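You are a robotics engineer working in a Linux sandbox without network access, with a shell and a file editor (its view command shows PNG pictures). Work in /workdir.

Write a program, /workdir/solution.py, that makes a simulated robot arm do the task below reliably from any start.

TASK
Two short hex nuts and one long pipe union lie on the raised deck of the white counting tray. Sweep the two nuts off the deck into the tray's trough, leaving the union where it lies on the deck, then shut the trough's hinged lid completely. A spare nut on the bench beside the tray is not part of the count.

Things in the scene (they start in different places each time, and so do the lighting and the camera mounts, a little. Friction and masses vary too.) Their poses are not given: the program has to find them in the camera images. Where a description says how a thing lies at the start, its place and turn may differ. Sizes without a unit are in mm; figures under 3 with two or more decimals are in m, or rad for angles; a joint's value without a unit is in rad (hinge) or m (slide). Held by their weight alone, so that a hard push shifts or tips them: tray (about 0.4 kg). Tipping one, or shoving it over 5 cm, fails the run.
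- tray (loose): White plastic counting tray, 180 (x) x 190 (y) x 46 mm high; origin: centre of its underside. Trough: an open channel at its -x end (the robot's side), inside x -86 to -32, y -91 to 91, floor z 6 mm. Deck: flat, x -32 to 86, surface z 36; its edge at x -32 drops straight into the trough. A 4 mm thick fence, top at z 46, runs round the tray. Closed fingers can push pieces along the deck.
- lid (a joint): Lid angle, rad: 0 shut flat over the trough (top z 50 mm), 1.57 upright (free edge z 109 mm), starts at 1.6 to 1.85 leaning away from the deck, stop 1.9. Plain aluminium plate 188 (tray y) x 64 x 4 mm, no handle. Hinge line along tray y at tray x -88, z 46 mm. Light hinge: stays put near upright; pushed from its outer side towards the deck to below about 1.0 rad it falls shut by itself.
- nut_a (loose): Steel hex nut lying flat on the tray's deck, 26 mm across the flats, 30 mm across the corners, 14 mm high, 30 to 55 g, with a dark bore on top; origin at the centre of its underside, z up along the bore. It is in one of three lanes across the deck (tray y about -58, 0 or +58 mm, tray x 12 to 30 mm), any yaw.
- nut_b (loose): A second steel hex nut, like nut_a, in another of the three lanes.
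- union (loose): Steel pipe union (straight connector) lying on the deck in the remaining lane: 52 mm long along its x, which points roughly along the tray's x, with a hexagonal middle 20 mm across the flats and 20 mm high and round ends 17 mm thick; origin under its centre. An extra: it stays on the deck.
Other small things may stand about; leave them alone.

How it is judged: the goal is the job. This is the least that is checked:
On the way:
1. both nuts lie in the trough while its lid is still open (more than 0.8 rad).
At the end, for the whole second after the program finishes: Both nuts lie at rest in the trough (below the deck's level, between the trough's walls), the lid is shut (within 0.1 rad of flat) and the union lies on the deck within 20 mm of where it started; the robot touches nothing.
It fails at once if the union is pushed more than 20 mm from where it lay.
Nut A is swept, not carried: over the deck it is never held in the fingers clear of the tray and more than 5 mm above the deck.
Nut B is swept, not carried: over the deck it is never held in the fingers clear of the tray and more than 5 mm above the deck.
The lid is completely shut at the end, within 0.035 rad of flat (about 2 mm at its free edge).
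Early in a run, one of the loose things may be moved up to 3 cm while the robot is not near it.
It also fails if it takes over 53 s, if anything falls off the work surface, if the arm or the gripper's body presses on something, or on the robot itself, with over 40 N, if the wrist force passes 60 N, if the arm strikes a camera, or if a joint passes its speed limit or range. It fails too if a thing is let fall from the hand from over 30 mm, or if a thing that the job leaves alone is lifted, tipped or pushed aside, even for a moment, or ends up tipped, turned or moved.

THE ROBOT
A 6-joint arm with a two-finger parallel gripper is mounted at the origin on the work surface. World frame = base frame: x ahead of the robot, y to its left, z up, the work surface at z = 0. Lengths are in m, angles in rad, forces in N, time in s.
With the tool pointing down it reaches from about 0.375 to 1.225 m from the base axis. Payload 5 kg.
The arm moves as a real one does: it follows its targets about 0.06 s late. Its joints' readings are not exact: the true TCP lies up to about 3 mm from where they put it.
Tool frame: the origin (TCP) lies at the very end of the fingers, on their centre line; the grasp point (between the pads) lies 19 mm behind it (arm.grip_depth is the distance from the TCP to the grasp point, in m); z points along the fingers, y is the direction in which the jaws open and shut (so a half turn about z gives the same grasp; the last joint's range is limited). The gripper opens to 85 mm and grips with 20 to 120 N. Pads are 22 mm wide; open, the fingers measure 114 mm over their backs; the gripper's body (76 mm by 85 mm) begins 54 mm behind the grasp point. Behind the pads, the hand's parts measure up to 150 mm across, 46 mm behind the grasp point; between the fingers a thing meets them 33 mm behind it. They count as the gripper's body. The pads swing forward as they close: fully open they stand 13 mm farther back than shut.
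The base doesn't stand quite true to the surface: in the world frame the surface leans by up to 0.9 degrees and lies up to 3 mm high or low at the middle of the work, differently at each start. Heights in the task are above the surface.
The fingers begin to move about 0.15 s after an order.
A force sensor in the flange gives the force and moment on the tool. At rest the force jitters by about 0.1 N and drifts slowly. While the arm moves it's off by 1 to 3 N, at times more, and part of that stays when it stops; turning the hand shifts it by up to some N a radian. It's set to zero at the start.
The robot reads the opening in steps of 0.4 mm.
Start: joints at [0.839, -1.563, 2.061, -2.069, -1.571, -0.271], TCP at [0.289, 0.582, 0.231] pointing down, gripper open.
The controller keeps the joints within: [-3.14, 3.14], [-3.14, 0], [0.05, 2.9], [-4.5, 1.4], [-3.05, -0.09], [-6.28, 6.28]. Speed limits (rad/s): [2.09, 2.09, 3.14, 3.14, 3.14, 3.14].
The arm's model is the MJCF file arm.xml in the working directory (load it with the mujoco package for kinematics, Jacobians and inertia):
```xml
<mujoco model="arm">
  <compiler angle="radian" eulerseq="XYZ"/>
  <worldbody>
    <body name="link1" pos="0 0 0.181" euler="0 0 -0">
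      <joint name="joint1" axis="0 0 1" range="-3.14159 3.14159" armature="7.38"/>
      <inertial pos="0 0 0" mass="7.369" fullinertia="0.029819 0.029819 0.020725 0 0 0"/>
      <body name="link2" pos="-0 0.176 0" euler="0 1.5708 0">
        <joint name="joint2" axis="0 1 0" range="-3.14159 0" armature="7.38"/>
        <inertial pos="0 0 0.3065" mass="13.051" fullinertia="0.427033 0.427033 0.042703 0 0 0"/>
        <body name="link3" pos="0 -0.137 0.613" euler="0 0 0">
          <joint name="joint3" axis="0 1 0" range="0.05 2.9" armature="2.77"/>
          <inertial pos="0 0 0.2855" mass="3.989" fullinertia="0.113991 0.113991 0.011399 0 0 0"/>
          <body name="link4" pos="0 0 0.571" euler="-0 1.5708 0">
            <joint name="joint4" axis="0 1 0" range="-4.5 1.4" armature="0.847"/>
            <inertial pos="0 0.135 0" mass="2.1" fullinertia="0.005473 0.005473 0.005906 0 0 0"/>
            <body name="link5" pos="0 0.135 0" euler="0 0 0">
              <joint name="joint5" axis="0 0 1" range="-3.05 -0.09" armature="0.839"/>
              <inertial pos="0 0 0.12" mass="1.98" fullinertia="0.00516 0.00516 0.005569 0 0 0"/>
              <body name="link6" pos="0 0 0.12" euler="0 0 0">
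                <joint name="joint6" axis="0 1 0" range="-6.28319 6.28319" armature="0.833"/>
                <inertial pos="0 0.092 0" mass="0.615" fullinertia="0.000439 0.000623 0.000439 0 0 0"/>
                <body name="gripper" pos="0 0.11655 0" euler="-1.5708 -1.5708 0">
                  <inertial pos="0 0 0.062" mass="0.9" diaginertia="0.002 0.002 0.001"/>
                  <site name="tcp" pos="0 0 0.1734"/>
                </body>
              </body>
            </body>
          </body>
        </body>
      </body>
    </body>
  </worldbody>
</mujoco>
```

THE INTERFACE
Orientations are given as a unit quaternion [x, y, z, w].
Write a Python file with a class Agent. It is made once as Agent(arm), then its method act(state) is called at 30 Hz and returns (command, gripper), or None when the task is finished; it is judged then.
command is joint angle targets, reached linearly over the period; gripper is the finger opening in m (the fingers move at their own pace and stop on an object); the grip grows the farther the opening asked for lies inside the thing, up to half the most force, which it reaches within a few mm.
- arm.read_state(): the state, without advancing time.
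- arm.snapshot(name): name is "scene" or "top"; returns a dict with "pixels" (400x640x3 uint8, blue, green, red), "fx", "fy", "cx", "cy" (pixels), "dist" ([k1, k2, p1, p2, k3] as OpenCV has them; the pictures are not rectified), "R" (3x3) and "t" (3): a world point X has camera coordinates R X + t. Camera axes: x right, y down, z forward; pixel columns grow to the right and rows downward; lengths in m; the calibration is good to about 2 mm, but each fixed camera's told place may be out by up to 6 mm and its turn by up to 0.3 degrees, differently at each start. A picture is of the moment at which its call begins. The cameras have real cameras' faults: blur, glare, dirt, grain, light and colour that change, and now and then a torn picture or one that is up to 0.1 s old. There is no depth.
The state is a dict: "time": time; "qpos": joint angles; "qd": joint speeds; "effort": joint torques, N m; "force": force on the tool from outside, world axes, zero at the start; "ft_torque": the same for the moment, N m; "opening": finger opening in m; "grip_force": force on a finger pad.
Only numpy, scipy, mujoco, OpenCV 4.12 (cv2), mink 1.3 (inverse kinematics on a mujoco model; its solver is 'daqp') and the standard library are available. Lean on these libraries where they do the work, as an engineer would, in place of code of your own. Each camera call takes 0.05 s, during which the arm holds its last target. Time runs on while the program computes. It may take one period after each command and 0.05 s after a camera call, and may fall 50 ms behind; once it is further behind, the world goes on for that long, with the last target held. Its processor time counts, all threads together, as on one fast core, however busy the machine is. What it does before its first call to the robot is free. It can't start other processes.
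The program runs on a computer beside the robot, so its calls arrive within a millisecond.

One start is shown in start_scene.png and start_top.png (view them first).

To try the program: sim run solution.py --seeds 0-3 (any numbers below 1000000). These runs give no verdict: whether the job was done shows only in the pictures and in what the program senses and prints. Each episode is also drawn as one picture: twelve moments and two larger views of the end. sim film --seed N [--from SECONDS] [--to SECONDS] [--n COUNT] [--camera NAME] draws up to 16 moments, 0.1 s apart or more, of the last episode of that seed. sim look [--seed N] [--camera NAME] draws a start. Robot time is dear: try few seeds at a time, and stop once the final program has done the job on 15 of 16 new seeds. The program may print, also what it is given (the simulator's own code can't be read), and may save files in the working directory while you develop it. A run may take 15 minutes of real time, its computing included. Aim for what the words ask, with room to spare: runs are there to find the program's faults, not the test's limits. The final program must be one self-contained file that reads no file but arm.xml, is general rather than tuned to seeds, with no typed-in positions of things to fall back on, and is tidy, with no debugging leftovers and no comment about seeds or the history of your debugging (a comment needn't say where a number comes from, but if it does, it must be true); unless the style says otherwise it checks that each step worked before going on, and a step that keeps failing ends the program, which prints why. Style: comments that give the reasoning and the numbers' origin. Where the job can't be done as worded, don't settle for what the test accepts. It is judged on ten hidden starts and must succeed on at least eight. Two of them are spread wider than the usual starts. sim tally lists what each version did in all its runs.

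View /workdir/start_scene.png

View /workdir/start_top.png

```bash
cd /workdir; ls -la; cat arm.xml; sim --help; sim run --help; sim look --help; sim film --help; nproc; python -V
```

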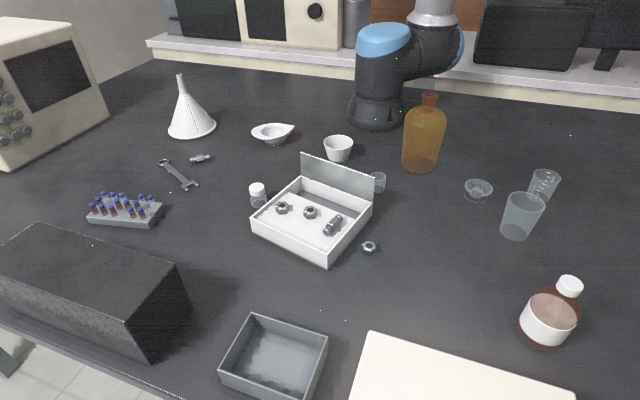

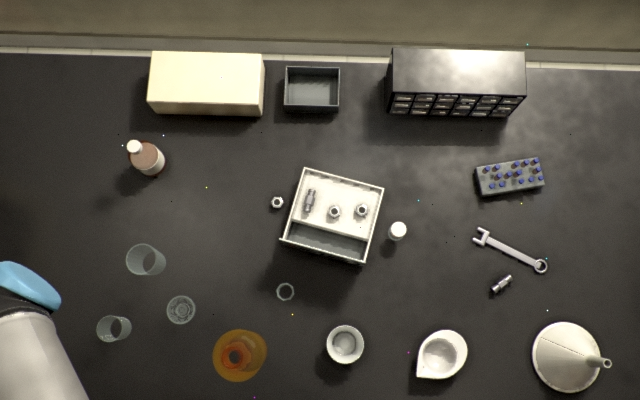

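```text
total 740
drwxr-xr-x  3 agent agent   4096 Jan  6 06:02 .
drwxr-xr-x 23 root  root    4096 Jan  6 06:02 ..
-rw-r--r--  1 agent agent   1916 Jan  1  1970 arm.xml
drwxr-xr-x  2 agent agent   4096 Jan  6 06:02 pics
-rw-r--r--  1 agent agent 385299 Jan  1  1970 start_scene.png
-rw-r--r--  1 agent agent 350510 Jan  1  1970 start_top.png
<mujoco model="arm">
  <compiler angle="radian" eulerseq="XYZ"/>
  <worldbody>
    <body name="link1" pos="0 0 0.181" euler="0 0 -0">
      <joint name="joint1" axis="0 0 1" range="-3.14159 3.14159" armature="7.38"/>
      <inertial pos="0 0 0" mass="7.369" fullinertia="0.029819 0.029819 0.020725 0 0 0"/>
      <body name="link2" pos="-0 0.176 0" euler="0 1.5708 0">
        <joint name="joint2" axis="0 1 0" range="-3.14159 0" armature="7.38"/>
        <inertial pos="0 0 0.3065" mass="13.051" fullinertia="0.427033 0.427033 0.042703 0 0 0"/>
        <body name="link3" pos="0 -0.137 0.613" euler="0 0 0">
          <joint name="joint3" axis="0 1 0" range="0.05 2.9" armature="2.77"/>
          <inertial pos="0 0 0.2855" mass="3.989" fullinertia="0.113991 0.113991 0.011399 0 0 0"/>
          <body name="link4" pos="0 0 0.571" euler="-0 1.5708 0">
            <joint name="joint4" axis="0 1 0" range="-4.5 1.4" armature="0.847"/>
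            <inertial pos="0 0.135 0" mass="2.1" fullinertia="0.005473 0.005473 0.005906 0 0 0"/>
            <body name="link5" pos="0 0.135 0" euler="0 0 0">
              <joint name="joint5" axis="0 0 1" range="-3.05 -0.09" armature="0.839"/>
              <inertial pos="0 0 0.12" mass="1.98" fullinertia="0.00516 0.00516 0.005569 0 0 0"/>
              <body name="link6" pos="0 0 0.12" euler="0 0 0">
                <joint name="joint6" axis="0 1 0" range="-6.28319 6.28319" armature="0.833"/>
                <inertial pos="0 0.092 0" mass="0.615" fullinertia="0.000439 0.000623 0.000439 0 0 0"/>
                <body name="gripper" pos="0 0.11655 0" euler="-1.5708 -1.5708 0">
                  <inertial pos="0 0 0.062" mass="0.9" diaginertia="0.002 0.002 0.001"/>
                  <site name="tcp" pos="0 0 0.1734"/>
                </body>
              </body>
            </body>
          </body>
        </body>
      </body>
    </body>
  </worldbody>
</mujoco>usage: sim [-h] {run,look,film,tally} ...

positional arguments:
  {run,look,film,tally}

options:
  -h, --help            show this help message and exit
usage: sim run [-h] [--seeds SEEDS] [--film] program

positional arguments:
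  program

options:
  -h, --help     show this help message and exit
  --seeds SEEDS
  --film
usage: sim look [-h] [--seed SEED] [--camera CAMERA]

options:
  -h, --help       show this help message and exit
  --seed SEED
  --camera CAMERA
usage: sim film [-h] [--seed SEED] [--from START] [--to STOP] [--n N]
                [--camera CAMERA]

options:
  -h, --help       show this help message and exit
  --seed SEED
  --from START
  --to STOP
  --n N
  --camera CAMERA
4
Python 3.13.15
```

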